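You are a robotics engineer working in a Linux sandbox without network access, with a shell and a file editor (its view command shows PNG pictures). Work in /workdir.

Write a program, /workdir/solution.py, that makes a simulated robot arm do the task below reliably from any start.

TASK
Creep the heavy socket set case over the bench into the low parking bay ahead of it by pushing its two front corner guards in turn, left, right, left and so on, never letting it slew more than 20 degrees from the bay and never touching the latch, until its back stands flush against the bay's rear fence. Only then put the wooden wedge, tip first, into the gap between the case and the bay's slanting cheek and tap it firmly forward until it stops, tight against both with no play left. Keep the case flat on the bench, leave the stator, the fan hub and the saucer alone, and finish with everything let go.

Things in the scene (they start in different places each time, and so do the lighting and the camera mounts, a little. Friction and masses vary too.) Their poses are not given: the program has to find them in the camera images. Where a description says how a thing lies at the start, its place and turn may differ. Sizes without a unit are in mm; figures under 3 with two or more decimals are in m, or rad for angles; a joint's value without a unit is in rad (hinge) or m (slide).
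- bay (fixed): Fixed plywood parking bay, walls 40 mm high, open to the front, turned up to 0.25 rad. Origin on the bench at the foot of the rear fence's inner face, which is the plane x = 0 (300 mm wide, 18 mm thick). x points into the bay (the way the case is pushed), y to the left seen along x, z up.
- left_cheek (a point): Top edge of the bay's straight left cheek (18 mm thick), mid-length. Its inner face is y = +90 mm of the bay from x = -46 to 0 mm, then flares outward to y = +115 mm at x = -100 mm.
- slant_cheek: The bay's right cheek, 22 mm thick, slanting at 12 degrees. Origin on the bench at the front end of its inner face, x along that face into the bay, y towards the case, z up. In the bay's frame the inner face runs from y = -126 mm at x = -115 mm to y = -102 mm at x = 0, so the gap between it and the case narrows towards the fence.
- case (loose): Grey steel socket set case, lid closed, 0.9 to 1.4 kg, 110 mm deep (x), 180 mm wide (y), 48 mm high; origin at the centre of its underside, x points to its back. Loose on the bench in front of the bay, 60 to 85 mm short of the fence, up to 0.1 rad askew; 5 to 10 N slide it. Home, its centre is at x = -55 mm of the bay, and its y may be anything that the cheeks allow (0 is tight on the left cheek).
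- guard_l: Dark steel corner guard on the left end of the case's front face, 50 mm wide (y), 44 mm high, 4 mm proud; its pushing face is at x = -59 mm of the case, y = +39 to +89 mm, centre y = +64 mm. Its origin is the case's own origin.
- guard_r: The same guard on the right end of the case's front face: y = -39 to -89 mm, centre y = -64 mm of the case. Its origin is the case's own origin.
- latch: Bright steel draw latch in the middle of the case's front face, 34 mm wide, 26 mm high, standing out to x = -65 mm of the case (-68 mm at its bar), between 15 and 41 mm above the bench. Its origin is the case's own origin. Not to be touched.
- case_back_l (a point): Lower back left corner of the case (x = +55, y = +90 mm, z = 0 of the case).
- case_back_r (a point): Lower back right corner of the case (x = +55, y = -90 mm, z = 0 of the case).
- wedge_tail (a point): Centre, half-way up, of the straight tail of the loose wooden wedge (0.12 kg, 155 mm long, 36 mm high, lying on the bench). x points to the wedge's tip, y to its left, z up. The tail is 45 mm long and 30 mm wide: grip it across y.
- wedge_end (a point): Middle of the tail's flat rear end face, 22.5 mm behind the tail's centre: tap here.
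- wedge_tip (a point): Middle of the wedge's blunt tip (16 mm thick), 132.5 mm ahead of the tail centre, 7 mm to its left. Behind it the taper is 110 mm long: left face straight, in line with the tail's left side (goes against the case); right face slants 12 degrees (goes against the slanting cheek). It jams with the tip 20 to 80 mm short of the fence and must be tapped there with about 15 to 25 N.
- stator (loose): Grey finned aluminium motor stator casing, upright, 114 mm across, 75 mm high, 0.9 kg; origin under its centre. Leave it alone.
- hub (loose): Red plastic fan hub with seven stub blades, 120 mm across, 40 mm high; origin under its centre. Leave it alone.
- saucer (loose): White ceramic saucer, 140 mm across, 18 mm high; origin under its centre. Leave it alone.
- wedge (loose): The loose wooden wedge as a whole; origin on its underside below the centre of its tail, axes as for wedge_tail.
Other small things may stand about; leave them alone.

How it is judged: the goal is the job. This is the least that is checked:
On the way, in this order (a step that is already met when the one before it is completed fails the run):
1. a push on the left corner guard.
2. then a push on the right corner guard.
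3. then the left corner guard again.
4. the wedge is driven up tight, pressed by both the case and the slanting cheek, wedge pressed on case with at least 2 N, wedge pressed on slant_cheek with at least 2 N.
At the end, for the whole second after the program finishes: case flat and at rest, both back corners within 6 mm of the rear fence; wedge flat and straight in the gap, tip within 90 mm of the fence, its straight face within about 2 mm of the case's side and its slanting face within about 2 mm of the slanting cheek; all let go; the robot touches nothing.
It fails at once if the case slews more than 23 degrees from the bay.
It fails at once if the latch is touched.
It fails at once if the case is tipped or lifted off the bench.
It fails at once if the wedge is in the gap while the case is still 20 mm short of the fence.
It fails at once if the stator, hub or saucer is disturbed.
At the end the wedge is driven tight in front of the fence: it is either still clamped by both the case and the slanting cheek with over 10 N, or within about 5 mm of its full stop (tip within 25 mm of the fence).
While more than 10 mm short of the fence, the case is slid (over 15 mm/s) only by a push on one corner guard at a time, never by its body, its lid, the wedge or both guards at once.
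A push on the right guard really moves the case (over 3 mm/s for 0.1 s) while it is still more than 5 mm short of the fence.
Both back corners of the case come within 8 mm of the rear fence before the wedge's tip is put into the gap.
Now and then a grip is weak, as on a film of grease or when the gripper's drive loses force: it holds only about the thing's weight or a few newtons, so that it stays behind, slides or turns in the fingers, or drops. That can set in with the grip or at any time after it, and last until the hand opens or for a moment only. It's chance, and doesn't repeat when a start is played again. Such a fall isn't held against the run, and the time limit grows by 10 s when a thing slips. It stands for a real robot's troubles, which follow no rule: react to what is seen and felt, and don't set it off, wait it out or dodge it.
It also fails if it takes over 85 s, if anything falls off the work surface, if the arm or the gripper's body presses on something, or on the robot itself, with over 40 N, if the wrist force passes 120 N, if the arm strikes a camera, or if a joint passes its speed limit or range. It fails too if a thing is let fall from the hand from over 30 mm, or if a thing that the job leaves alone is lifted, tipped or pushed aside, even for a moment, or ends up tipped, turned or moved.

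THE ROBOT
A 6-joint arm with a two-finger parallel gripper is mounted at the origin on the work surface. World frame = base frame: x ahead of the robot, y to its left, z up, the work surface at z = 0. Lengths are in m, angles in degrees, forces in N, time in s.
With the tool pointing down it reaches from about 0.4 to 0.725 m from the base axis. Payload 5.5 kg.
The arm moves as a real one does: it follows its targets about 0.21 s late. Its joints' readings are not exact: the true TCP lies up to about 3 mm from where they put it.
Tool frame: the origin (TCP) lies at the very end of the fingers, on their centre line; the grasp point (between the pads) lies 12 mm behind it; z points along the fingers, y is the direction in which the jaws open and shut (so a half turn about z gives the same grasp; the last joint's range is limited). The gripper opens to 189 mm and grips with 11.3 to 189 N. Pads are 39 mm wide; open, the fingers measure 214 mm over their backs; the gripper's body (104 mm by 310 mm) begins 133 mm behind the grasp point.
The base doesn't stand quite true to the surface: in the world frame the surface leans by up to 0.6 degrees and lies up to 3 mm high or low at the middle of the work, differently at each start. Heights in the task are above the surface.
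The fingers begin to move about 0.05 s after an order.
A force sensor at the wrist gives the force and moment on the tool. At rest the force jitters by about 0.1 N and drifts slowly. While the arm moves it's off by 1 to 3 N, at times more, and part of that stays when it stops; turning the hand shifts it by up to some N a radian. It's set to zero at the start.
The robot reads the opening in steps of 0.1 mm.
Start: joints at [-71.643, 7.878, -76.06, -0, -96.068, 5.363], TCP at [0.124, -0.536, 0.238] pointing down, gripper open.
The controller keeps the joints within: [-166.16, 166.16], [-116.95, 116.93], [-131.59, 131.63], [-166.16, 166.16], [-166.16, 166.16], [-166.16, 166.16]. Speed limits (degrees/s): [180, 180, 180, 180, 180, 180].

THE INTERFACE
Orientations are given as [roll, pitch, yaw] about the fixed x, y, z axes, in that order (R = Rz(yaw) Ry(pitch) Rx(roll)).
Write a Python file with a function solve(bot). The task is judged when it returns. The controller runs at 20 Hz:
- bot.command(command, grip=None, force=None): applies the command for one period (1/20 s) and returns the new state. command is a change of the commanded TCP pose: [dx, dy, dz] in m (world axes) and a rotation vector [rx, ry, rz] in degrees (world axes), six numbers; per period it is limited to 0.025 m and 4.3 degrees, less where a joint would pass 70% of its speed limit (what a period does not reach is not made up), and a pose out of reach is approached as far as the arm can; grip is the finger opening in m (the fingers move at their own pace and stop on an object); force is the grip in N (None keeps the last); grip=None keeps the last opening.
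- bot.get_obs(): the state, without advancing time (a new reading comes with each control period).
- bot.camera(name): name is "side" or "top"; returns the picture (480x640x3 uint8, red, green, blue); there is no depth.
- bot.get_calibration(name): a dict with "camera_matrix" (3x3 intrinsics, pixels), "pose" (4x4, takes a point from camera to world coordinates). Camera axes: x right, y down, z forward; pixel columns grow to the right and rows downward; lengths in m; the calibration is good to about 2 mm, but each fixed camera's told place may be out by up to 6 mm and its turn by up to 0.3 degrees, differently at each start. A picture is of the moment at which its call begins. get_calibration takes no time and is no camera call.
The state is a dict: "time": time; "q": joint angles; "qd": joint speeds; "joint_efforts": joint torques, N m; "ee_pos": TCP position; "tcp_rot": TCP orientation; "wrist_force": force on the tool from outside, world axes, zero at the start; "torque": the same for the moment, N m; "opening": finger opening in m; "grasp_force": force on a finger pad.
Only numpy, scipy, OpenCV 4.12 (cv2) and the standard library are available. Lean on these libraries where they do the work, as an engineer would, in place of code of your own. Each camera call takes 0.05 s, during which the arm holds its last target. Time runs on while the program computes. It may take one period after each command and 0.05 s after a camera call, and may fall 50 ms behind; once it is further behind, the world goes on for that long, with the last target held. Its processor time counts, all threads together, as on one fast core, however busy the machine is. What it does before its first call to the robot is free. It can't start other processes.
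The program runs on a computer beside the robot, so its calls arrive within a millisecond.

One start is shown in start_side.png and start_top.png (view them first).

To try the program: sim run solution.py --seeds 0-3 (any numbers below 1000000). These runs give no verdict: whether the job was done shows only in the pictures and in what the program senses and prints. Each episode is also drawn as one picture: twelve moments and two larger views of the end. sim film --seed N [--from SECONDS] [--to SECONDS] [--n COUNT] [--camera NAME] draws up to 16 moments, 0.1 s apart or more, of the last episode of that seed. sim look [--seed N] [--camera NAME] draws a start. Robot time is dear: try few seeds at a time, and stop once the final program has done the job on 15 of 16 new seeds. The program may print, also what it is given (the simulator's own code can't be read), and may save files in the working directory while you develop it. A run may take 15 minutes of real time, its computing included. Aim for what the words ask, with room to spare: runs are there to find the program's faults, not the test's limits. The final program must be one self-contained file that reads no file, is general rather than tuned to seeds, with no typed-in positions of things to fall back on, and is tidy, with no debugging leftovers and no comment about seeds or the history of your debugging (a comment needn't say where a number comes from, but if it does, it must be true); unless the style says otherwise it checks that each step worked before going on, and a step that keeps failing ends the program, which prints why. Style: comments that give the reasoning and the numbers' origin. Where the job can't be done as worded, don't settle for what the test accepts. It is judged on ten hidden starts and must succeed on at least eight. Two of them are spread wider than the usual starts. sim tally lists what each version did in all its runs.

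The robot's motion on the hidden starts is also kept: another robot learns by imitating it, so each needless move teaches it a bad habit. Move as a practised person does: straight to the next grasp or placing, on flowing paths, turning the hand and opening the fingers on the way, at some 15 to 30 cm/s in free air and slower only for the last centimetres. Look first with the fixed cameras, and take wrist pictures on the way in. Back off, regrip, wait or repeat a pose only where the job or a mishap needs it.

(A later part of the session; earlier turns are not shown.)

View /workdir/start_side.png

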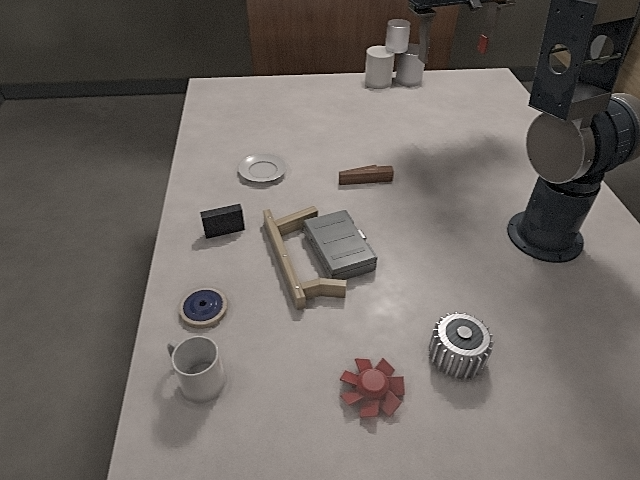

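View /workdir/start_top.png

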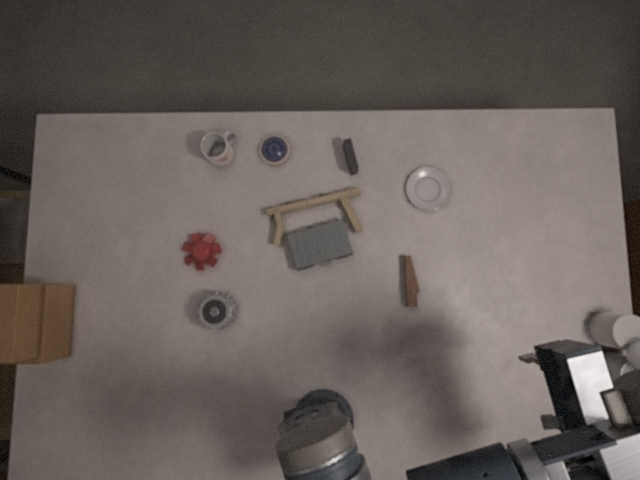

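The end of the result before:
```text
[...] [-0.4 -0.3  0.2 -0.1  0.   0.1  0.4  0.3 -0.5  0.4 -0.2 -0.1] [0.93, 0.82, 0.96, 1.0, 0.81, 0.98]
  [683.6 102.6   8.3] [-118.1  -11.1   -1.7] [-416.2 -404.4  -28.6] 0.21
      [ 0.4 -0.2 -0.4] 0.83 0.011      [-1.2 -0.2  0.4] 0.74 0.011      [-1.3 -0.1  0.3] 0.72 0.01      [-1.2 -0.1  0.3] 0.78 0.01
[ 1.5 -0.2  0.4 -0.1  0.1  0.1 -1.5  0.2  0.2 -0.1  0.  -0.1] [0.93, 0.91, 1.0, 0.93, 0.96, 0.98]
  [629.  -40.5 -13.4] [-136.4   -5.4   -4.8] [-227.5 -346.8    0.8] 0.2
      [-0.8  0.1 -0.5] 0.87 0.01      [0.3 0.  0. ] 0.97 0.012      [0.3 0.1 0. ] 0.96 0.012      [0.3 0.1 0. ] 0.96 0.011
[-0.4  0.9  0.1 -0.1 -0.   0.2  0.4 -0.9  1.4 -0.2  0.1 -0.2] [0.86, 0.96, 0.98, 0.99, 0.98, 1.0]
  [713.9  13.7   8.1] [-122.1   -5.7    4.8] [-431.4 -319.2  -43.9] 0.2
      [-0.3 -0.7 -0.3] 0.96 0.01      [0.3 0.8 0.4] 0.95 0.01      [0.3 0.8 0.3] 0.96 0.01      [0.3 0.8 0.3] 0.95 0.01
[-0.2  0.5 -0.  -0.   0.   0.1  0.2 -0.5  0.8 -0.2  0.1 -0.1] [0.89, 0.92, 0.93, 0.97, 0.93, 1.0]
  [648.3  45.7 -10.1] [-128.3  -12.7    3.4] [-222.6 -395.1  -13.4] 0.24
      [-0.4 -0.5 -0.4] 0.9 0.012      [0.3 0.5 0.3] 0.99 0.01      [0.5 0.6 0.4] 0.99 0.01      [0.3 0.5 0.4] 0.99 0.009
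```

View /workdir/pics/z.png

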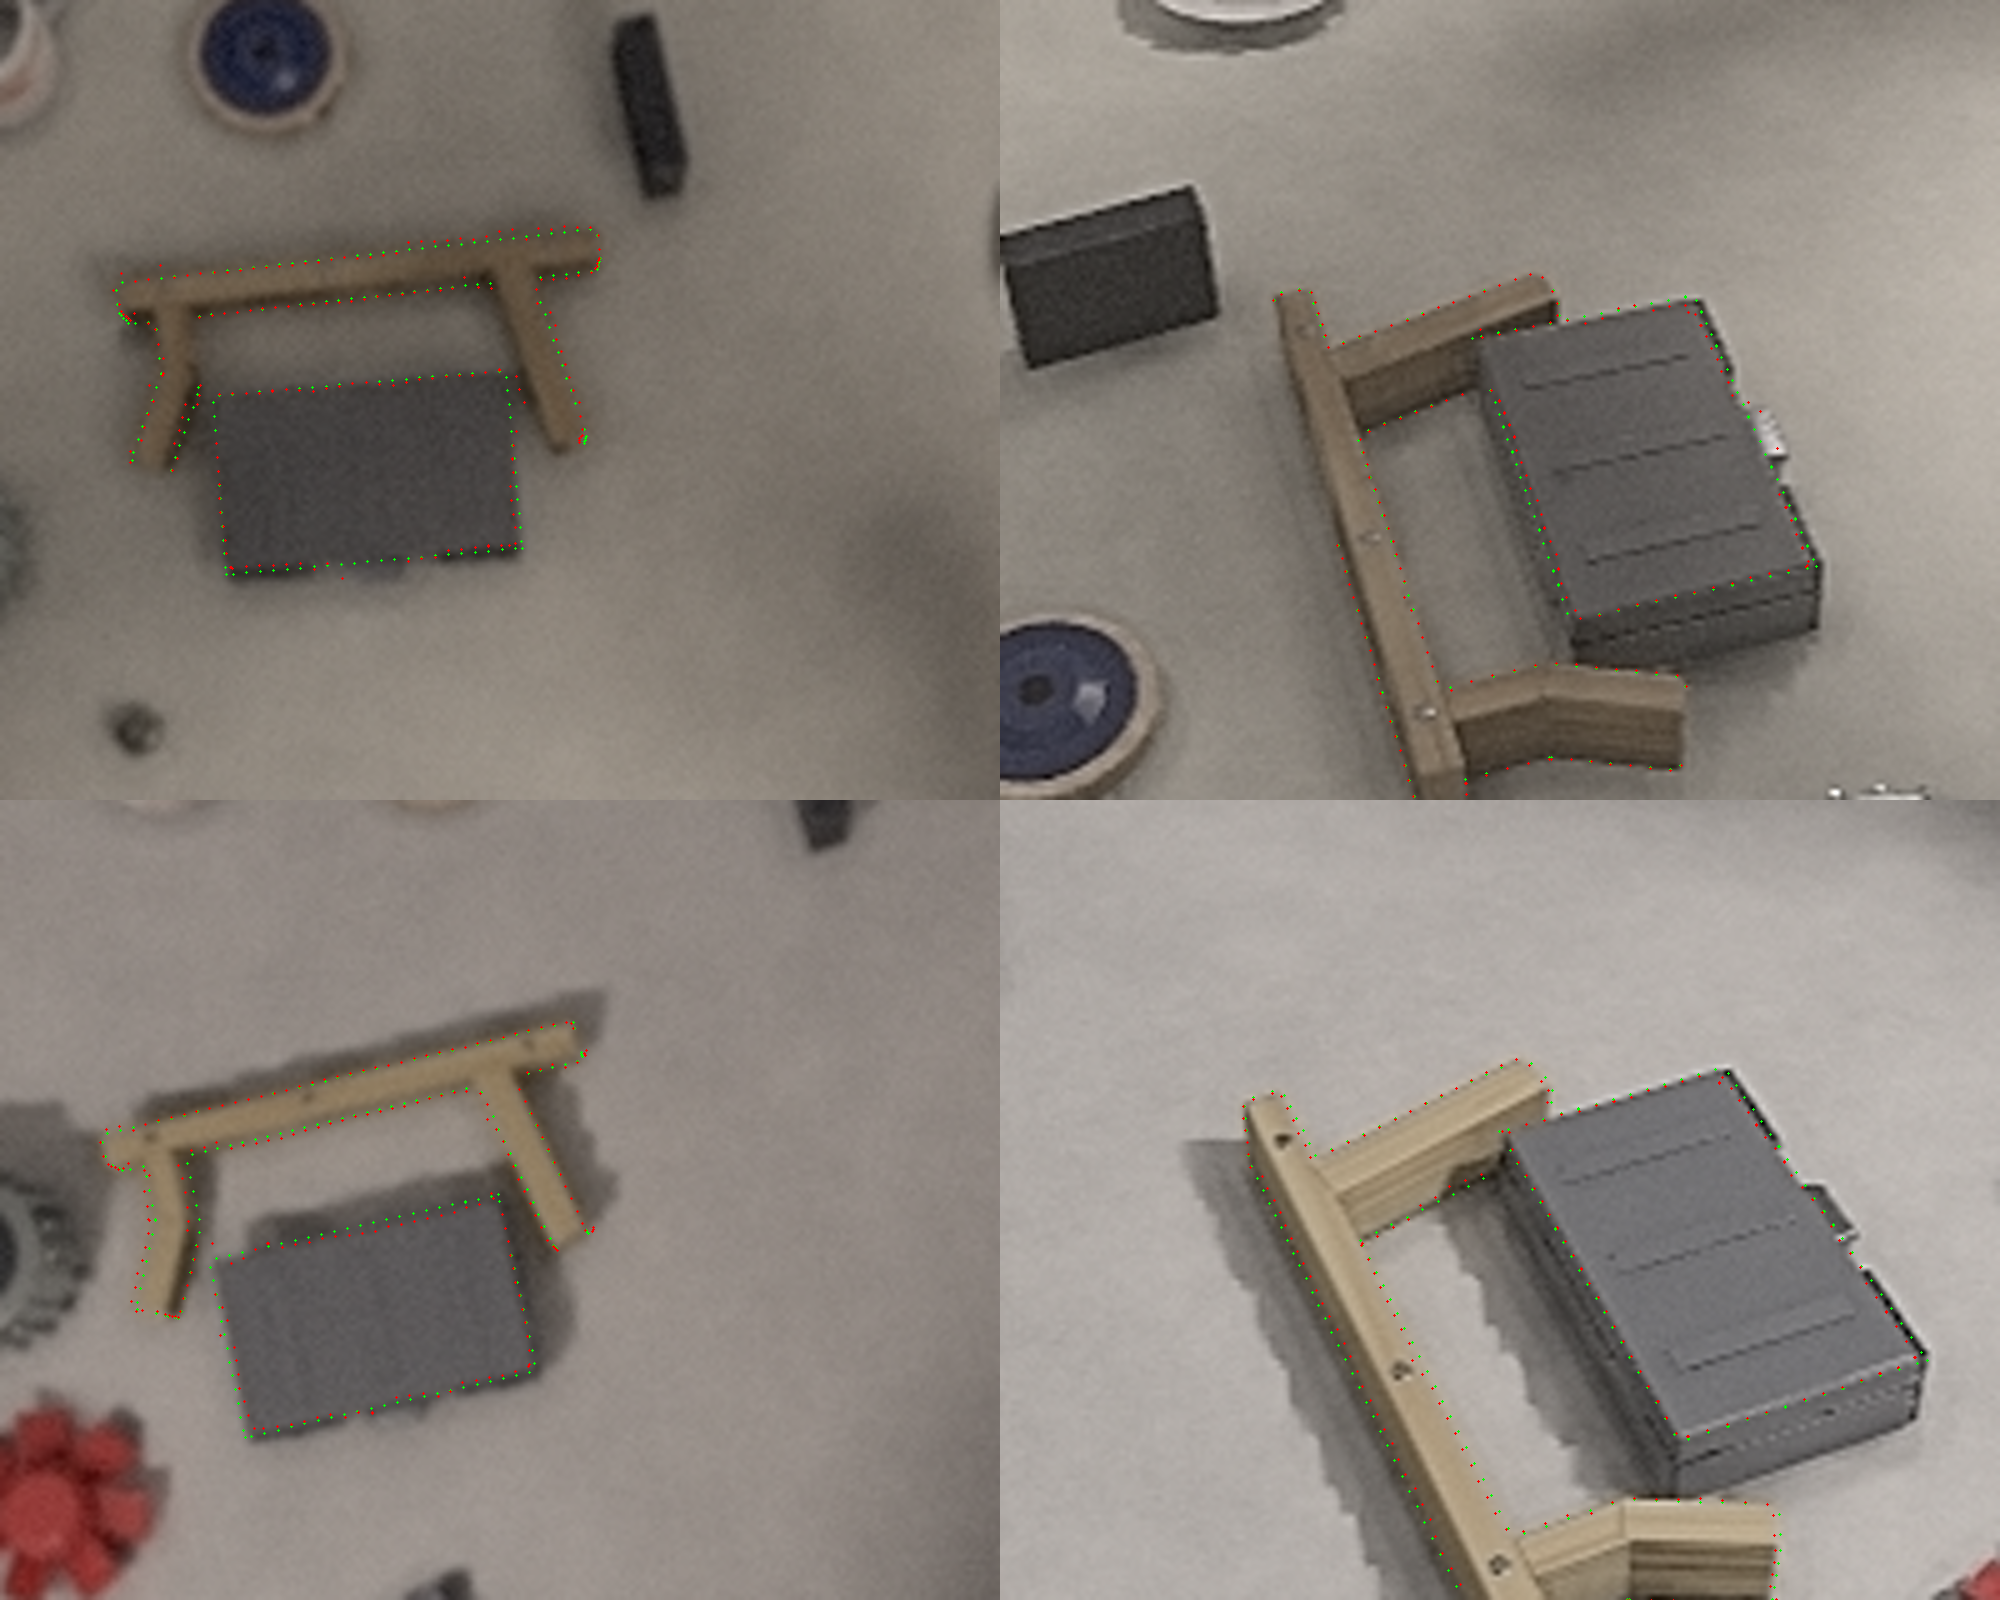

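```bash
cd /workdir; sed -i '/print(x\[:12\]/d' vis.py; cat > mot.py <<'E'


# ------------------------------------------------------------------ motion

PERIOD = 0.05
FAST, ACCELERATION = 0.28, 0.9   # m/s and m/s^2 in free air
YAW_RADIUS = 0.15                # a turn of the hand counts as path at this radius


def trajectory(start, legs):
    """One target (x, y, z, yaw) per period along legs (point, speed, corner radius)."""
    scale = np.array([1, 1, 1, YAW_RADIUS])
    knots = np.array([start] + [leg[0] for leg in legs]) * scale
    points, limits = [knots[0]], [0.0]

    def add(a, b, c, speeds):
        n = 2 + int((np.linalg.norm(b - a) + np.linalg.norm(c - b)) / (0.5 * MM))
        t = np.linspace(0, 1, n + 1)[1:, None]
        points.extend((1 - t) ** 2 * a + 2 * t * (1 - t) * b + t ** 2 * c)
        limits.extend(np.linspace(*speeds, n))

    for i, (_, speed, radius) in enumerate(legs, 1):
        here, corner = points[-1], knots[i]
        before = np.linalg.norm(corner - here) + 1e-9
        after = np.linalg.norm(knots[i + 1] - corner) + 1e-9 if i < len(legs) else 0
        radius = min(radius, 0.9 * before, 0.5 * after)
        entry = corner + (here - corner) * radius / before
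        add(here, (here + entry) / 2, entry, (speed, speed))
        if radius > 0:
            add(entry, corner, corner + (knots[i + 1] - corner) * radius / after, (speed, legs[i][1]))

    points, v = np.array(points), np.array(limits)
    steps = np.diff(points, axis=0)
    ds = np.linalg.norm(steps, axis=1) + 1e-12
    bend = np.linalg.norm(np.diff(steps / ds[:, None], axis=0), axis=1) / np.maximum(ds[1:], 0.1 * MM)
    v[1:-1] = np.minimum(v[1:-1], np.sqrt(ACCELERATION / (bend + 1e-9)))
    v[-1] = 0
    s = 2 * ACCELERATION * np.r_[0, np.cumsum(ds)]
    speeding_up = np.minimum.accumulate(v ** 2 - s) + s
    slowing_down = np.minimum.accumulate((v ** 2 + s)[::-1])[::-1] - s
    v = np.sqrt(np.maximum(np.minimum(speeding_up, slowing_down), 1e-10))
    t = np.r_[0, np.cumsum(2 * ds / (v[1:] + v[:-1]))]
    ticks = np.linspace(0, t[-1], 2 + int(t[-1] / PERIOD))[1:]
    return np.column_stack([np.interp(ticks, t, column) for column in points.T]) / scale


class Arm:
    """The hand, pointing down, as (x, y, z, yaw); its jaws lie across the yaw direction."""

    def __init__(self, bot):
        self.bot = bot
        self.state = bot.get_obs()
        self.target = self.pose
        self.rotation = Rotation.from_euler("xyz", self.state["tcp_rot"], degrees=True)
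        self.lean = self.wanted_lean = 0.0

    @property
    def pose(self):
        return np.r_[self.state["ee_pos"], np.radians(self.state["tcp_rot"][2])]

    @property
    def force(self):
        return np.array(self.state["wrist_force"])

    def step(self, target, grip=None):
        self.lean += np.clip(self.wanted_lean - self.lean, -0.01, 0.01)
        rotation = Rotation.from_euler("xyz", [np.pi, self.lean, target[3]])
        change = np.r_[target[:3] - self.target[:3], (rotation * self.rotation.inv()).as_rotvec(degrees=True)]
        self.state = self.bot.command(change, grip=grip, force=GRIP_FORCE)
        self.target, self.rotation = np.array(target), rotation

    def glide(self, legs, grip=None, stop=None):
        """Follow the legs in one flowing move; False if `stop()` ended it early."""
        for target in trajectory(self.target, legs):
            self.step(target, grip() if callable(grip) else grip)
            if stop and stop():
                return False
        return True

    def settle(self, speed=8 * MM):
        """Let the arm, which runs 0.2 s behind its targets, come to rest."""
        for i in range(12):
            before = self.pose
            self.step(self.target)
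            if i >= 2 and np.linalg.norm((self.pose - before)[:3]) < speed * PERIOD:
                return


# --------------------------------------------------------------------- job

GRIP_FORCE = 50.0
FINGERS = np.array([19.5, 12.5]) * MM   # half length and half width of the shut fingertips
GUARD_X, GUARD_Y = -59 * MM, 64 * MM
PUSH_Z = 22 * MM
PUSH_SPEED = 0.06
SWING = np.radians(5)
TURN_RATE = np.radians(0.22) / MM


class Job:
    """Poses of things are kept as the cameras see them; `offset` takes them to the arm's frame."""

    def __init__(self, bot):
        self.bot = bot
        top, self.side = Camera(bot.get_calibration("top")), Camera(bot.get_calibration("side"))
        top.load(bot.camera("top"))
        self.side.load(bot.camera("side"))
        poses = survey(top, self.side)
        self.bay, self.case, self.wedge = poses["bay"], poses["case"], poses["wedge"]
        self.offset = np.zeros(2)
        self.arm = Arm(bot)
        self.ahead = turn(self.bay[2])[:, 0]

    def aim(self, parent, x, y, z, yaw=None):
        """Hand target over a point of a thing's frame; square to the bay unless told otherwise."""
        return np.r_[compose(parent, [x, y, 0])[:2] + self.offset, z, self.bay[2] if yaw is None else yaw]

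    def hand(self):
        """Planar pose of the hand in the cameras' frame."""
        pose = self.arm.pose
        return np.r_[pose[:2] - self.offset, pose[3]]

    def look(self, *names):
        """Take a side picture; returns the named things and the hand as bodies that hide others."""
        self.arm.state = self.bot.get_obs()
        self.side.load(self.bot.camera("side"))
        hand = frame([*self.hand(), self.arm.pose[2], self.arm.lean])
        return (bodies_at({name: getattr(self, name) for name in names})
                + [("unknown", hand_shape(self.arm.state["opening"]), hand)])

    def corner_gaps(self):
        """Distances of the case's left and right back corners from the fence."""
        case = relative(self.bay, self.case)
        return np.array([-compose(case, [55 * MM, y, 0])[0] for y in (90 * MM, -90 * MM)])

    def press(self, speed, reach, force, rest):
        """Creep ahead until pushed back with `force`; False if `reach` runs out first."""
        arm = self.arm
        for _ in range(int(reach / speed / PERIOD)):
            if (rest - arm.force)[:2] @ self.ahead > force:
                return True
            arm.step(arm.target + np.r_[self.ahead * speed * PERIOD, 0, 0])
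        return False

    def push(self, side, first):
        arm = self.arm
        case = relative(self.bay, self.case)
        guard = compose(case, [GUARD_X, side * GUARD_Y, 0])
        left = -114 * MM - guard[0]
        stroke = np.clip((side * case[2] + SWING) / TURN_RATE, 15 * MM, 45 * MM)
        if first:
            stroke = min(stroke, left - 25 * MM)
        seating = stroke > left - 8 * MM
        if seating:
            stroke = left
        slew = case[2] - side * stroke * TURN_RATE
        if seating:
            slew = -side * max(0, -side * slew)
        wanted_y = -3 * MM - 114 * MM * np.sin(slew) + side * GUARD_Y
        drift = np.clip(wanted_y - guard[1], -0.4 * stroke, 0.4 * stroke)
        touch = guard[:2] - [FINGERS[0] + FINGERS[1] * abs(case[2]), 0]
        end = guard[:2] + [stroke - FINGERS[0] - FINGERS[1] * abs(slew) - seating * 3 * MM, drift]
        end[0] = max(end[0], touch[0] - 3 * MM)
        clear = -104 * MM
        if first:
            legs = [(self.aim(self.case, clear - 5 * MM, side * GUARD_Y - 0.04, 0.095), FAST, 0.06),
                    (self.aim(self.case, clear, side * GUARD_Y, PUSH_Z), 0.2, 0.02)]
        else:
            legs = [(self.aim(self.case, clear, -side * GUARD_Y, PUSH_Z), 0.2, 0.02),
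                    (self.aim(self.case, clear, side * GUARD_Y, PUSH_Z), 0.22, 0.02)]
        legs += [(self.aim(self.bay, touch[0] - 4 * MM, touch[1], PUSH_Z), 0.08, 0.002),
                 (self.aim(self.bay, *end, PUSH_Z), PUSH_SPEED, 0)]
        rest = arm.force if first else self.rest
        self.rest = rest
        arm.glide(legs, grip=0.0, stop=lambda: (rest - arm.force)[:2] @ self.ahead > 25)
        if seating:
            self.press(0.010, 0.012, 15, rest)
        arm.settle()
        guess = compose(self.bay, compose([*relative(self.bay, self.hand())[:2], slew],
                                          [FINGERS[0] + FINGERS[1] * abs(slew) - GUARD_X, -side * GUARD_Y, 0]))
        self.case, share = track(self.side, "case", guess, self.look("bay"), [0.01, 0.01, 0.1])
        hand = relative(self.case, self.hand())
        error = hand[0] + FINGERS[0] + FINGERS[1] * abs(hand[2]) - GUARD_X
        self.offset += self.ahead * error * (1 if first else 0.5)
        print(f"{arm.state['time']:.1f} push {side} seat {seating} stroke {stroke/MM:.0f} drift {drift/MM:.0f} ->", F(relative(self.bay, self.case)), f"pred {np.degrees(slew):.1f} share {share:.2f} gaps", (self.corner_gaps() / MM).round(1), f"err {error/MM:.1f} handy {hand[1]/MM:.1f}", (arm.force-rest).round(1))
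        return seating

    def park_case(self):
        for count in range(10):
            seated = self.push(1 - 2 * (count % 2), count == 0)
            if count >= 2 and seated and self.corner_gaps().max() < 3 * MM:
                return
        raise Failure("the case will not go flush against the fence")

    def rest_of(self):
        arm = self.arm
        GZ, GX = 12 * MM, -7 * MM
        w = self.wedge
        back = arm.target - np.r_[self.ahead * 0.025, -0.01, 0]
        arm.glide([(back, 0.15, 0.02), (back + [0, 0, 0.045, 0], FAST, 0.04),
                   (self.aim(w, GX, 0, 0.085, w[2]), FAST, 0.035), (self.aim(w, GX, 0, GZ, w[2]), 0.12, 0)],
                  grip=lambda: 0.062 if arm.pose[2] > 0.055 else None)
        arm.settle(0.02)
        for i in range(6):
            arm.step(arm.target, 0.0)
            print(arm.state["opening"], arm.state["grasp_force"], end="; ")
        self.wedge, share = track(self.side, "wedge", compose(self.hand(), [-GX, 0, 0]), self.look("bay", "case"), [0.01, 0.01, 0.05])
        held = relative(self.hand(), self.wedge)
        print("held", F(held), share)
        self.offset -= turn(w[2])[:, 1] * held[1]
        held[1:] = 0
        case = relative(self.bay, self.case)
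        side_y = case[1] - 90 * MM
        jam = -(4 * MM - case[1]) / 0.2087

        def carry(tip, lift):
            play = max(jam - max(tip, -0.115), 0) * 0.2087
            return self.aim(self.bay, tip - 132.5 * MM - held[0], side_y - 15 * MM - play / 2, GZ + lift)
        goal = carry(-0.130, 0.003)
        up = arm.target + [0, 0, 0.022, 0]
        retreat = max(0.02, (up - goal)[:2] @ self.ahead)
        arm.glide([(up, 0.12, 0.015), (up - np.r_[turn(w[2])[:, 0] * retreat, 0, 0], 0.22, 0.02),
                   (goal + [0, 0, 0.015, 0], 0.22, 0.012), (goal, 0.08, 0)])
        arm.settle(0.02)
        guess = np.r_[compose(self.hand(), held), arm.pose[2] - GZ, 0]
        pose, share = track(self.side, "wedge", guess, self.look("bay", "case"), [0.01, 0.004, 0.02, 0.001, 0.05])
        print("pre", F(relative(guess[:3], pose)), (pose - guess)[3:], share)
        rest = arm.force
        ok = arm.glide([(carry(-0.112, 0.003), 0.06, 0.003), (carry(jam - 0.02, 0.002), 0.06, 0)], stop=lambda: np.linalg.norm(arm.force - rest) > 7)
        arm.settle(0.02)
        print("in", ok, (arm.force - rest).round(1))
        guess = compose(self.hand(), held)
        for i in range(3):
            arm.step(arm.target, 0.046)
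        self.wedge, share = track(self.side, "wedge", guess, self.look("bay", "case"), [0.01, 0.003, 0.02])
        print("wedge", F(relative(self.bay, self.wedge)), share)
        arm.glide([(self.aim(self.wedge, -0.052, 0, 0.013), 0.15, 0)])
        arm.settle(0.03)
        for i in range(3):
            arm.step(arm.target, 0.0)
        rest = arm.force
        for i in range(3):
            print(self.press(0.02, 0.08, 20, rest), arm.state["time"], F(relative(self.bay, self.hand())))
            arm.glide([(arm.pose - np.r_[self.ahead * 0.006, 0, 0], 0.1, 0)])
            arm.settle()
            guess = compose(self.hand(), [0.048, 0, 0])
            self.wedge, share = track(self.side, "wedge", guess, self.look("bay", "case"), [0.01, 0.003, 0.02])
            self.case, s2 = track(self.side, "case", self.case, self.look("bay", "wedge"), [0.01, 0.01, 0.1])
            print("wedge", F(relative(self.bay, self.wedge)), share, F(relative(self.bay, self.case)), s2)
        arm.glide([(arm.target + np.r_[-self.ahead * 0.015, 0.08, 0], 0.2, 0)])
        arm.settle()


def F(p):
    return (p * [1e3, 1e3, 57.3]).round(1)


def solve(bot):
    job = Job(bot)
    print(F(job.bay), F(relative(job.bay, job.case)), F(relative(job.bay, job.wedge)))
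    job.park_case()
    job.rest_of()
E
cat > wrap.txt <<'E'


_solve = solve
def solve(bot):
    import pickle, time
    log, pics = [], []
    class B:
        def command(s, c, **k):
            o = bot.command(c, **k); log.append((np.array(c), k, o)); return o
        def camera(s, n):
            o = bot.get_obs(); p = bot.camera(n); pics.append((n, o, p)); return p
        def __getattr__(s, n): return getattr(bot, n)
    name = "/workdir/data/r_%d.pkl" % (time.time_ns() // 1000 % 10**11)
    try: _solve(B())
    finally:
        pickle.dump((log, pics, {c: bot.get_calibration(c) for c in ("top", "side")}), open(name, "wb")); print(name)
E
cat vis.py mot.py wrap.txt > dev.py; sim run dev.py --seeds 0-0
```

```text
seed 0: ran (29.63 s, 0.08 s of it while the program computed)
  peaks (forces smoothed over 0.04 s; joint_speed as a share of its limit): {'wrist_N': 47.92, 'joint_speed': 0.22}
  printed:
    [646.6 -76.4 -13.9] [-120.    -6.5    2.6] [-165.2 -256.1   -2. ]
    4.4 push 1 seat False stroke 35 drift 14 -> [-101.9   -8.6  -12.8] pred -5.0 share 0.96 gaps [28.3 68.2] err -0.0 handy 60.8 [-2.5 -0.3 -1.4]
    6.8 push -1 seat False stroke 45 drift -3 -> [-67.9   0.9  -0.8] pred -2.9 share 0.97 gaps [11.7 14.2] err -1.7 handy -63.6 [-4.  -1.1 -1.9]
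    8.9 push 1 seat True stroke 12 drift 2 -> [-58.9   0.1  -3.2] pred -3.4 share 0.81 gaps [-1.  9.] err -1.8 handy 62.4 [-24.1   5.1  17.3]
    9.1 push -1 seat True stroke 7 drift -3 -> [-61.2 130.2   4.3] pred 0.0 share 0.11 gaps [13.1 -0.3] err 0.8 handy -57.8 [-25.8   5.4  19.1]
    9.4 push 1 seat True stroke 11 drift -4 -> [-59.2  -0.7  -3.3] pred 0.0 share 0.84 gaps [-1.   9.4] err -1.2 handy 62.8 [-25.6   5.5  18.9]
    9.6 push -1 seat True stroke 8 drift -3 -> [-62.2 129.9   5.2] pred 0.0 share 0.11 gaps [15.6 -0.7] err 1.3 handy -56.4 [-25.9   3.    5.5]
    9.9 push 1 seat True stroke 13 drift -5 -> [-58.8  -0.6  -2.8] pred 0.0 share 0.83 gaps [-0.5  8.3] err -1.1 handy 63.4 [-16.5  -1.   -5.9]
    12.0 push -1 seat True stroke 7 drift -3 -> [-55.8  -1.3  -0.7] pred 0.0 share 0.94 gaps [-0.3  1.8] err 0.9 handy -64.2 [-22.6  10.9  18.6]
    0.062 0.0; 0.0555 0.0; 0.043500000000000004 0.0; 0.029875000000000002 41.74960792064667; 0.029875000000000002 49.85080897808075; 0.029875000000000002 49.853914976119995; held [6.5 1.6 0.1] 1.0
    pre [ 0.6  0.5 -0. ] [-4.15979881e-05 -1.24346482e-03] 1.0
    in False [-9.5  1.7 48.8]
    wedge [-2.543e+02 -1.169e+02 -1.000e-01] 1.0
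    False 22.3333 [-230.4 -116.9   -0. ]
    wedge [-188.8 -115.2    1.3] 0.8636363636363636 [-55.8  -0.2  -0.2] 0.889763779527559
    True 24.4833 [-2.173e+02 -1.164e+02  1.000e-01]
    wedge [-174.1 -111.     0.6] 0.8947368421052632 [-55.8   1.5  -0. ] 0.9262295081967213
    True 26.3833 [-2.088e+02 -1.158e+02  1.000e-01]
    wedge [-165.2 -108.3    0.3] 0.875 [-55.8   2.   -0.1] 0.9090909090909091
    /workdir/data/r_15674869297.pkl
seed 0 drawn, picture: /workdir/pics/film_14_0.png
1 run
```

```bash
cd /workdir; cat > lg.py <<'E'
import pickle,sys,glob,os,numpy as np
from scipy.spatial.transform import Rotation as Ro
np.set_printoptions(suppress=True,linewidth=200)
f=sys.argv[1] if sys.argv[1]!='-' else max(glob.glob('data/r_*'),key=os.path.getmtime)
log,pics,cal=pickle.load(open(f,'rb'))
yaw=float(sys.argv[2]);R=Ro.from_euler('z',-yaw,degrees=True).as_matrix()
P=pics[0][1]['ee_pos'].copy()
for i,(c,k,o) in enumerate(log):
    P=P+c[:3]
    if any(float(a)<=o['time']<=float(b) for a,b in zip(sys.argv[3::2],sys.argv[4::2])):
        print(f"{o['time']:.2f}",(R@P*1e3).round(1),(R@o['ee_pos']*1e3).round(1),(R@o['wrist_force']).round(1),round(o['opening']*1e3,1))
E
python3 lg.py - -13.9 3.0 4.4 8.0 9.0 11 12 15.5 18.4 22.5 26.6
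```

View /workdir/pics/film_14_0.png

```text
3.03 [419.1 130.2  28.6] [418.9 109.8  63.8] [ 0.2 -0.2  1.4] 0.5
3.08 [421.1 132.4  24.9] [419.7 115.4  56. ] [-0.5  1.2 -0.1] 0.5
3.13 [424.6 134.   22.7] [420.3 120.3  48.7] [-1.6  0.4 -1.4] 0.5
3.18 [429.2 134.8  22. ] [421.2 124.3  42.3] [-1.8 -0.  -1.4] 0.5
3.23 [433.2 135.2  22. ] [422.6 127.5  36.7] [0.9 0.7 0.6] 0.5
3.28 [437.1 135.6  22. ] [423.3 129.3  31.1] [-0.2  0.6 -0.1] 0.5
3.33 [440.8 136.2  22. ] [423.3 129.9  26. ] [-3.3 -1.2 -3.3] 0.5
3.38 [443.7 137.2  22. ] [425.3 130.9  23.2] [-2.6 -1.4 -2.5] 0.5
3.43 [446.5 138.2  22. ] [429.  132.5  22.1] [-1.4 -0.6 -0.5] 0.5
3.48 [449.3 139.2  22. ] [433.1 134.3  21.7] [-0.9 -0.2 -0.5] 0.5
3.53 [452.1 140.3  22. ] [436.9 136.   21.7] [-0.4 -0.2 -0.9] 0.5
3.58 [454.9 141.3  22. ] [440.5 137.6  21.8] [-1.1  0.2 -0.1] 0.5
3.63 [457.7 142.3  22. ] [443.7 138.8  21.8] [-3.2 -0.9 -1.4] 0.5
3.68 [460.5 143.3  22. ] [446.9 139.8  21.9] [-2.4 -0.2 -1.2] 0.5
3.73 [463.3 144.3  22. ] [450.1 140.8  21.9] [-2.5 -0.6 -1.5] 0.5
3.78 [466.1 145.4  22. ] [453.2 141.7  22. ] [-2.4 -0.8 -1.2] 0.5
3.83 [468.9 146.4  22. ] [456.3 142.7  22.1] [-2.3 -0.6 -1.1] 0.5
3.88 [471.7 147.4  22. ] [459.4 143.6  22.2] [-2.2 -0.5 -1.5] 0.5
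3.93 [474.5 148.4  22. ] [462.4 144.5  22.3] [-2.9 -0.3 -2.1] 0.5
3.98 [477.2 149.4  22. ] [465.4 145.5  22.3] [-2.7 -0.5 -1.1] 0.5
4.03 [478.2 149.8  22. ] [468.4 146.5  22.3] [-2.8 -0.4 -1.1] 0.5
4.08 [478.2 149.8  22. ] [471.3 147.5  22.4] [-1.6 -0.8 -1.2] 0.5
4.13 [478.2 149.8  22. ] [473.7 148.3  22.4] [-1.1 -1.3 -1. ] 0.5
4.18 [478.2 149.8  22. ] [475.4 148.9  22.4] [-1.5 -0.8 -1.5] 0.5
4.23 [478.2 149.8  22. ] [476.6 149.3  22.4] [-1.6 -0.7 -1.2] 0.5
4.28 [478.2 149.8  22. ] [477.4 149.5  22.4] [-1.9 -0.6 -1.6] 0.5
4.33 [478.2 149.8  22. ] [477.9 149.7  22.4] [-2.2 -0.6 -1.3] 0.5
4.38 [478.2 149.8  22. ] [478.3 149.9  22.4] [-2.3 -0.8 -1.4] 0.5
8.03 [498.1 147.4  22. ] [483.7 142.4  21.9] [-1.3 -0.1 -0.2] 0.5
8.08 [501.  147.9  22. ] [487.7 144.2  22. ] [-0.5 -0.8  0.2] 0.5
8.13 [503.9 148.3  22. ] [491.4 145.7  22.1] [-0.6 -0.6 -0.2] 0.5
8.18 [506.7 148.8  22. ] [494.4 146.9  22.2] [-1.  -0.3  0.2] 0.5
8.23 [507.8 149.   22. ] [497.3 148.1  22.3] [-1.1  0.8  0.4] 0.5
8.28 [508.3 149.   22. ] [499.8 148.8  22.2] [-2.7  0.3  0.6] 0.5
8.33 [508.8 149.   22. ] [502.2 149.2  22.2] [-2.  -0.4  0.5] 0.5
8.38 [509.3 149.   22. ] [504.2 149.5  22.2] [-2.5  0.3  0.1] 0.5
8.43 [509.8 149.   22. ] [505.7 149.5  22.3] [-2.6  0.  -0.5] 0.5
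8.48 [510.3 149.   22. ] [506.9 149.4  22.3] [-2.5  0.3 -0.7] 0.5
8.53 [510.8 149.   22. ] [507.8 149.3  22.3] [-2.6  0.7 -1.4] 0.5
8.58 [511.3 149.   22. ] [508.3 149.1  22.2] [-7.4  1.1  1.2] 0.5
8.63 [511.8 149.   22. ] [508.4 148.8  22.2] [-10.5   0.1   4. ] 0.5
8.68 [512.3 149.   22. ] [508.5 148.6  22.2] [-14.1   0.1   7.4] 0.5
8.73 [512.8 149.   22. ] [508.6 148.4  22.2] [-16.9   0.   10.7] 0.5
8.78 [512.8 149.   22. ] [508.6 148.2  22.2] [-20.   -0.1  13.4] 0.5
8.83 [512.8 149.   22. ] [508.7 148.1  22.2] [-22.8  -0.5  15.7] 0.5
8.88 [512.8 149.   22. ] [508.7 148.   22.2] [-24.6  -0.6  17.3] 0.5
8.98 [511.7 149.1  22. ] [508.7 147.9  22.2] [-26.6  -0.9  19.6] 0.5
11.03 [494.2  20.   22. ] [481.3  31.6  22.5] [-0.4 -2.4  2.7] 0.5
11.08 [498.   19.6  22. ] [481.4  27.4  21.1] [-3.5 -2.6 -1.9] 0.5
11.13 [501.2  18.8  22. ] [483.8  24.6  20.7] [-2.3 -2.2 -0.7] 0.5
11.18 [503.9  17.9  22. ] [487.5  22.6  20.8] [-1.8 -1.  -0.6] 0.5
11.23 [506.5  17.1  22. ] [491.6  21.2  21.2] [-1.2 -0.3  0.2] 0.5
11.28 [507.5  16.8  22. ] [495.5  20.1  21.5] [-0.9 -1.   0.2] 0.5
11.33 [508.   16.8  22. ] [499.1  19.1  21.7] [-0.7 -1.1 -0. ] 0.5
11.38 [508.5  16.8  22. ] [502.1  18.3  21.9] [ 0.1 -1.3  0.1] 0.5
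11.43 [509.   16.8  22. ] [504.2  17.7  21.9] [-1.8 -1.5 -1.2] 0.5
11.48 [509.5  16.8  22. ] [506.   17.3  21.9] [-2.2 -1.2 -1.8] 0.5
11.53 [510.   16.8  22. ] [507.3  17.   22. ] [-2.3 -1.5 -1.1] 0.5
11.58 [510.5  16.8  22. ] [508.4  16.9  22.1] [-1.7 -1.2 -1.4] 0.5
11.63 [511.   16.8  22. ] [509.1  16.7  22.2] [-2.7 -1.2 -0.8] 0.5
11.68 [511.5  16.8  22. ] [509.5  16.6  22.2] [-2.7 -1.1 -1.2] 0.5
11.73 [512.   16.8  22. ] [509.7  16.6  22.2] [-6.5  1.7  1.7] 0.5
11.78 [512.5  16.8  22. ] [509.7  16.6  22.2] [-9.9  2.7  4.2] 0.5
11.83 [513.   16.8  22. ] [509.7  16.6  22.2] [-13.7   3.4   7.6] 0.5
11.88 [513.5  16.8  22. ] [509.7  16.6  22.2] [-17.    3.9  10.8] 0.5
11.93 [513.5  16.8  22. ] [509.7  16.6  22.2] [-19.9   4.6  14.2] 0.5
11.98 [513.5  16.8  22. ] [509.7  16.5  22.2] [-22.5   5.3  17. ] 0.5
15.53 [ 375.5 -136.5   33. ] [ 388.8 -166.2   36.1] [-3.2 -3.1 -1.1] 29.9
15.58 [ 375.5 -125.7   32.7] [ 385.  -161.1   35.9] [-2.4 -3.5 -1. ] 29.9
15.63 [ 375.5 -114.9   32.3] [ 382.4 -154.3   35.6] [-1.7 -2.3 -1.2] 29.9
15.68 [ 375.5 -104.1   32. ] [ 380.7 -146.1   35.2] [-1.  -1.7 -1.5] 29.9
15.73 [375.5 -93.3  31.7] [ 379.7 -137.1   34.9] [-0.6 -1.  -0.7] 29.9
15.78 [375.5 -82.5  31.4] [ 379.2 -127.4   34.5] [-0.7 -0.5 -1.1] 29.9
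15.83 [375.5 -71.7  31.1] [ 378.8 -117.3   34.2] [-0.6 -0.3 -1. ] 29.9
15.88 [375.5 -60.9  30.7] [ 378.7 -106.9   33.9] [-0.3 -0.6 -1.4] 29.9
15.93 [375.5 -51.8  30.5] [378.6 -96.4  33.6] [-0.7 -0.6 -1.5] 29.9
15.98 [375.4 -44.8  30.3] [378.5 -85.8  33.2] [-0.8 -0.1 -1. ] 29.9
16.03 [375.4 -40.   29.5] [378.5 -75.8  32.9] [-0.3  0.4 -0.7] 29.9
16.08 [375.4 -37.3  27.3] [378.4 -66.6  32.6] [-0.1  0.7 -1.1] 29.9
16.13 [375.4 -36.2  23.3] [378.2 -58.7  32.1] [-0.2  1.3 -0.9] 29.9
16.18 [375.4 -36.1  19.3] [377.3 -52.3  31.1] [-0.3  1.   0.2] 29.9
16.23 [375.4 -36.1  16.1] [375.9 -47.5  29.2] [-2.   1.  -0.5] 29.9
16.28 [375.4 -36.1  15. ] [375.6 -44.   26.8] [-1.6  0.4 -1.4] 29.9
16.33 [375.4 -36.1  15. ] [376.  -41.5  24.5] [-0.8  0.3 -1.5] 29.9
16.38 [375.4 -36.1  15. ] [376.4 -39.8  22.4] [-1.  -0.3 -1.4] 29.9
16.43 [375.4 -36.1  15. ] [376.3 -38.7  20.6] [-1.2 -1.  -1.4] 29.9
16.48 [375.4 -36.1  15. ] [376.1 -37.9  19.1] [-0.7 -0.4 -1.9] 29.9
16.53 [375.4 -36.1  15. ] [376.  -37.4  18.1] [-1.3 -0.4 -1.3] 29.9
16.58 [375.4 -36.1  15. ] [375.9 -37.   17.3] [-1.1 -0.5 -1.4] 29.9
16.68 [376.6 -36.1  15. ] [375.7 -36.6  16.3] [-1.4 -0.4 -1.4] 29.9
16.73 [379.4 -36.1  15. ] [375.7 -36.5  16.1] [-0.9 -0.3 -0.4] 29.9
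16.78 [382.3 -36.   15. ] [375.5 -36.4  15.4] [-1.  -0.6 -0.2] 29.9
16.83 [385.3 -36.   15. ] [375.  -36.4  14.2] [-1.  -0.4 -0.3] 29.9
16.88 [388.3 -35.9  15. ] [375.5 -36.4  13.8] [-7.4 -0.7 45. ] 29.9
16.93 [388.3 -35.9  15. ] [376.8 -36.4  13.8] [-10.7  -1.3  47.3] 29.9
16.98 [388.3 -35.9  15. ] [378.5 -36.3  13.7] [-10.8  -1.1  47.3] 29.9
17.03 [388.3 -35.9  15. ] [380.2 -36.2  13.7] [-10.5  -1.4  47.4] 29.9
17.08 [388.3 -35.9  15. ] [381.5 -36.2  13.7] [-10.3  -1.3  47.4] 29.9
17.13 [388.3 -35.9  15. ] [382.4 -36.2  13.7] [-10.7  -1.1  47.4] 29.9
17.18 [388.3 -35.9  15. ] [383.  -36.1  13.7] [-11.   -1.2  47. ] 29.9
17.23 [388.3 -35.9  15. ] [383.6 -36.   12.9] [ 0.7 -0.7  1.2] 36.4
17.28 [388.3 -35.9  15. ] [383.7 -36.   12.4] [-1.4 -0.5 -0.7] 42.6
17.38 [387.3 -35.9  15. ] [383.5 -36.1  12. ] [-2.8 -0.6 -1. ] 45.6
17.43 [384.5 -36.   14.9] [384.1 -36.   12.4] [-1.  -0.8  0.2] 45.9
17.48 [379.9 -36.1  14.7] [384.4 -36.   12.7] [-0.4 -0.8  0.2] 46.0
17.53 [373.4 -36.3  14.4] [384.7 -36.   13.1] [-1.1 -0.4 -2.8] 46.0
17.58 [366.6 -36.5  14.1] [386.1 -36.   15.2] [ 3.2 -0.3  1.5] 46.0
17.63 [359.8 -36.7  13.9] [385.5 -36.   16.6] [1.6 0.1 1.1] 46.0
17.68 [352.9 -36.9  13.6] [382.  -36.1  16.9] [ 0.7 -0.2  0.8] 46.0
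17.73 [346.5 -37.1  13.3] [376.2 -36.4  16.7] [-1.2 -0.4 -0.3] 46.0
17.78 [341.8 -37.2  13.2] [370.1 -36.6  16.5] [-1.1 -0.8  0.1] 46.0
17.83 [339.  -37.3  13. ] [364.1 -36.8  16.3] [-1.3 -0.3  0.2] 46.0
17.88 [338.1 -37.3  13. ] [358.5 -37.1  16.2] [-1.8 -0.2 -0. ] 46.0
17.93 [338.1 -37.3  13. ] [353.7 -37.2  16. ] [-2.  -0.3  0.9] 46.0
17.98 [338.1 -37.3  13. ] [349.5 -37.3  15.6] [-2.9 -0.3  0.1] 46.0
18.03 [338.1 -37.3  13. ] [346.2 -37.3  15.1] [-2.3 -0.7  0.1] 46.0
18.08 [338.1 -37.3  13. ] [343.8 -37.4  14.7] [-1.7 -0.4 -0.3] 46.0
18.13 [338.1 -37.3  13. ] [342.1 -37.4  14.4] [-1.9 -0.7 -0.1] 46.0
18.18 [338.1 -37.3  13. ] [340.9 -37.4  14.1] [-1.3 -1.  -0.3] 46.0
18.23 [338.1 -37.3  13. ] [340.1 -37.4  13.9] [-1.3 -1.1 -0.1] 46.0
18.28 [338.1 -37.3  13. ] [339.5 -37.4  13.8] [-0.8 -0.4 -0.2] 39.5
18.33 [338.1 -37.3  13. ] [339.1 -37.4  13.7] [-0.8 -0.7  0.1] 27.5
18.38 [339.1 -37.3  13. ] [338.9 -37.4  13.6] [-0.9 -0.1  0.1] 13.5
22.53 [408.8 -37.4  13.4] [416.3 -37.4  13.4] [-0.9 -0.4  0. ] 0.5
22.58 [408.  -37.4  13.4] [416.8 -37.4  14.1] [-1.4 -0.5 -1. ] 0.5
22.63 [408.  -37.4  13.4] [417.5 -37.4  15.5] [-0.1 -0.8  1.3] 0.5
22.68 [408.  -37.4  13.4] [416.9 -37.4  16. ] [-0.5 -0.7  0.8] 0.5
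22.73 [408.  -37.4  13.4] [415.6 -37.5  15.9] [-1.5 -0.4  0.6] 0.5
22.78 [408.  -37.4  13.4] [414.3 -37.5  15.6] [-1.2 -0.7 -0.2] 0.5
22.83 [408.  -37.4  13.4] [413.  -37.5  15.2] [-0.7 -0.1  0.1] 0.5
22.88 [408.  -37.4  13.4] [411.7 -37.6  14.9] [-1.2 -0.2 -0.2] 0.5
22.93 [408.  -37.4  13.4] [410.8 -37.6  14.6] [-1.6 -0.1  0.1] 0.5
22.98 [408.  -37.4  13.4] [410.1 -37.6  14.4] [-1.4 -0.6 -0.1] 0.5
23.03 [408.  -37.4  13.4] [409.6 -37.7  14.3] [-1.3 -0.6  0.1] 0.5
23.08 [408.  -37.4  13.4] [409.2 -37.7  14.2] [-1.2 -0.6  0.1] 0.5
23.23 [409.  -37.4  13.4] [408.5 -37.7  14. ] [-1.1 -0.7  0.2] 0.5
23.28 [410.  -37.4  13.4] [408.5 -37.7  14. ] [-0.9 -0.7  0.4] 0.5
23.33 [411.  -37.4  13.4] [408.5 -37.7  14. ] [-1.1 -0.4  0.1] 0.5
23.38 [412.  -37.4  13.4] [408.5 -37.7  14. ] [-1.  -0.6 -0.1] 0.5
23.43 [413.  -37.4  13.4] [408.3 -37.7  13.7] [-1.1 -0.4  0.7] 0.5
23.48 [414.  -37.4  13.4] [407.7 -37.7  12.9] [-0.5 -0.4  0.5] 0.5
23.53 [415.  -37.4  13.4] [407.1 -37.7  11.8] [-2.  -0.4 -1.5] 0.5
23.58 [416.  -37.4  13.4] [407.7 -37.7  11.6] [-1.2 -0.3 -0.6] 0.5
23.63 [417.  -37.4  13.4] [409.  -37.7  11.9] [-1.  -0.5 -0.2] 0.5
23.68 [418.  -37.4  13.4] [410.5 -37.6  12.3] [-1.7 -0.7  0.4] 0.5
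23.73 [419.  -37.4  13.4] [411.9 -37.6  12.6] [-1.1 -0.7  0.2] 0.5
23.78 [420.  -37.4  13.4] [413.2 -37.5  12.9] [-0.6 -0.2  0.5] 0.5
23.83 [421.  -37.4  13.4] [414.4 -37.5  13.1] [-0.6 -0.5  0.2] 0.5
23.88 [422.  -37.4  13.4] [415.7 -37.4  13.3] [-1.3 -0.4 -0.1] 0.5
23.93 [423.  -37.4  13.4] [417.3 -37.4  13.4] [-0.6 -0.5 -0.2] 0.5
23.98 [424.  -37.4  13.4] [418.7 -37.3  13.5] [-1.2 -0.6 -0. ] 0.5
24.03 [425.  -37.4  13.4] [419.9 -37.3  13.6] [-2.1 -0.1 -0.3] 0.5
24.08 [426.  -37.4  13.4] [420.7 -37.3  13.5] [-5.3  1.4  2.1] 0.5
24.13 [427.  -37.4  13.4] [421.6 -37.2  13.5] [-6.5  2.8  2.3] 0.5
24.18 [428.  -37.4  13.4] [422.5 -37.2  13.5] [-5.8  2.3  1.8] 0.5
24.23 [429.  -37.4  13.4] [423.3 -37.2  13.5] [-6.4  2.4  2.4] 0.5
24.28 [430.  -37.4  13.4] [424.4 -37.1  13.5] [-5.7  2.7  2.2] 0.5
24.33 [431.  -37.4  13.4] [425.2 -37.1  13.5] [-13.7   6.3   8.3] 0.5
24.38 [432.  -37.4  13.4] [425.9 -37.   13.3] [-18.8  10.   12.8] 0.5
24.43 [433.  -37.4  13.4] [426.5 -37.   13.2] [-18.8  10.4  11. ] 0.5
24.48 [434.  -37.4  13.4] [427.2 -36.9  13. ] [-23.3  13.7  14.2] 0.5
24.53 [433.  -37.4  13.4] [427.9 -36.8  12.9] [-24.5  13.4  14.7] 0.5
24.58 [429.9 -37.3  13.3] [428.5 -36.6  12.8] [-26.9  15.1  17.6] 0.5
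24.63 [425.3 -37.1  13.2] [428.8 -36.5  12.8] [-19.1  11.7   8. ] 0.5
24.68 [422.2 -37.   13.1] [428.8 -36.5  12.8] [-18.6  12.1   5.3] 0.5
24.73 [421.2 -36.9  13. ] [429.3 -36.5  13.6] [-19.9  16.   -2. ] 0.5
24.78 [421.2 -36.9  13. ] [430.3 -36.6  15. ] [-0.3  0.   0.9] 0.5
24.83 [421.2 -36.9  13. ] [430.4 -36.6  15.9] [ 0.2 -0.6  1.1] 0.5
24.88 [421.2 -36.9  13. ] [428.9 -36.6  15.9] [-1.  -0.1  0.7] 0.5
24.93 [421.2 -36.9  13. ] [427.3 -36.7  15.5] [-1.5 -0.3  0. ] 0.5
24.98 [421.2 -36.9  13. ] [425.8 -36.7  15. ] [-1.4 -0.7  0.1] 0.5
25.03 [421.2 -36.9  13. ] [424.7 -36.8  14.6] [-1.1 -0.4 -0.3] 0.5
25.08 [421.2 -36.9  13. ] [423.8 -36.8  14.3] [-1.3 -0.4 -0.5] 0.5
25.13 [421.2 -36.9  13. ] [423.2 -36.8  14.1] [-1.1 -0.5 -0.1] 0.5
25.18 [421.2 -36.9  13. ] [422.8 -36.8  13.9] [-1.2 -0.7  0. ] 0.5
25.23 [421.2 -36.9  13. ] [422.4 -36.9  13.8] [-0.8 -0.8  0.1] 0.5
25.38 [422.2 -36.9  13. ] [421.9 -36.9  13.6] [-1.1 -0.5 -0.2] 0.5
25.43 [423.2 -36.9  13. ] [421.9 -36.9  13.6] [-0.8 -0.5  0.4] 0.5
25.48 [424.2 -36.9  13. ] [421.9 -36.9  13.6] [-0.9 -0.5  0.3] 0.5
25.53 [425.2 -36.9  13. ] [421.9 -36.9  13.6] [-1.1 -0.4  0.3] 0.5
25.58 [426.2 -36.9  13. ] [421.7 -36.9  13.3] [-0.9 -0.4  0.2] 0.5
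25.63 [427.2 -36.9  13. ] [421.2 -36.9  12.5] [-0.8 -0.8  0.5] 0.5
25.68 [428.2 -36.9  13. ] [420.6 -36.9  11.5] [-2.3 -0.7 -1.5] 0.5
25.73 [429.2 -36.9  13. ] [421.2 -36.9  11.3] [-2.  -0.6 -0. ] 0.5
25.78 [430.2 -36.9  13. ] [422.5 -36.9  11.5] [-1.2 -0.2  0. ] 0.5
25.83 [431.2 -36.9  13. ] [424.  -36.8  11.9] [-0.7 -0.7  0.5] 0.5
25.88 [432.2 -36.9  13. ] [425.5 -36.8  12.2] [-1.  -0.5  0.2] 0.5
25.93 [433.2 -36.9  13. ] [426.8 -36.7  12.5] [-0.7 -0.8  0.4] 0.5
25.98 [434.2 -36.9  13. ] [428.2 -36.7  12.7] [-1.4 -0.4  0.4] 0.5
26.03 [435.2 -36.9  13. ] [429.7 -36.6  12.9] [-0.8 -0.7  0.5] 0.5
26.08 [436.2 -36.9  13. ] [431.1 -36.6  13. ] [-1.3 -0.6  0.3] 0.5
26.13 [437.2 -36.9  13. ] [432.  -36.5  13. ] [-6.6  3.6  1.2] 0.5
26.18 [438.2 -36.9  13. ] [432.7 -36.4  12.9] [-13.6   7.8   8.4] 0.5
26.23 [439.2 -36.9  13. ] [433.4 -36.4  12.8] [-14.8   8.8   8.3] 0.5
26.28 [440.2 -36.9  13. ] [434.1 -36.4  12.6] [-16.4  10.3   7.3] 0.5
26.33 [441.2 -36.9  13. ] [434.9 -36.3  12.5] [-17.1  11.6   8.7] 0.5
26.38 [442.2 -36.9  13. ] [435.6 -36.3  12.4] [-22.5  13.8   9.4] 0.5
26.43 [441.2 -36.9  13. ] [436.4 -36.2  12.3] [-22.4  13.8  10.7] 0.5
26.48 [438.1 -36.7  12.9] [437.1 -36.2  12.3] [-21.   14.9   7.9] 0.5
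26.53 [433.7 -36.5  12.6] [437.3 -36.2  12.2] [-21.   14.9   9.2] 0.5
26.58 [430.7 -36.3  12.5] [437.3 -36.2  12.2] [-18.2  12.5   5.4] 0.5
```

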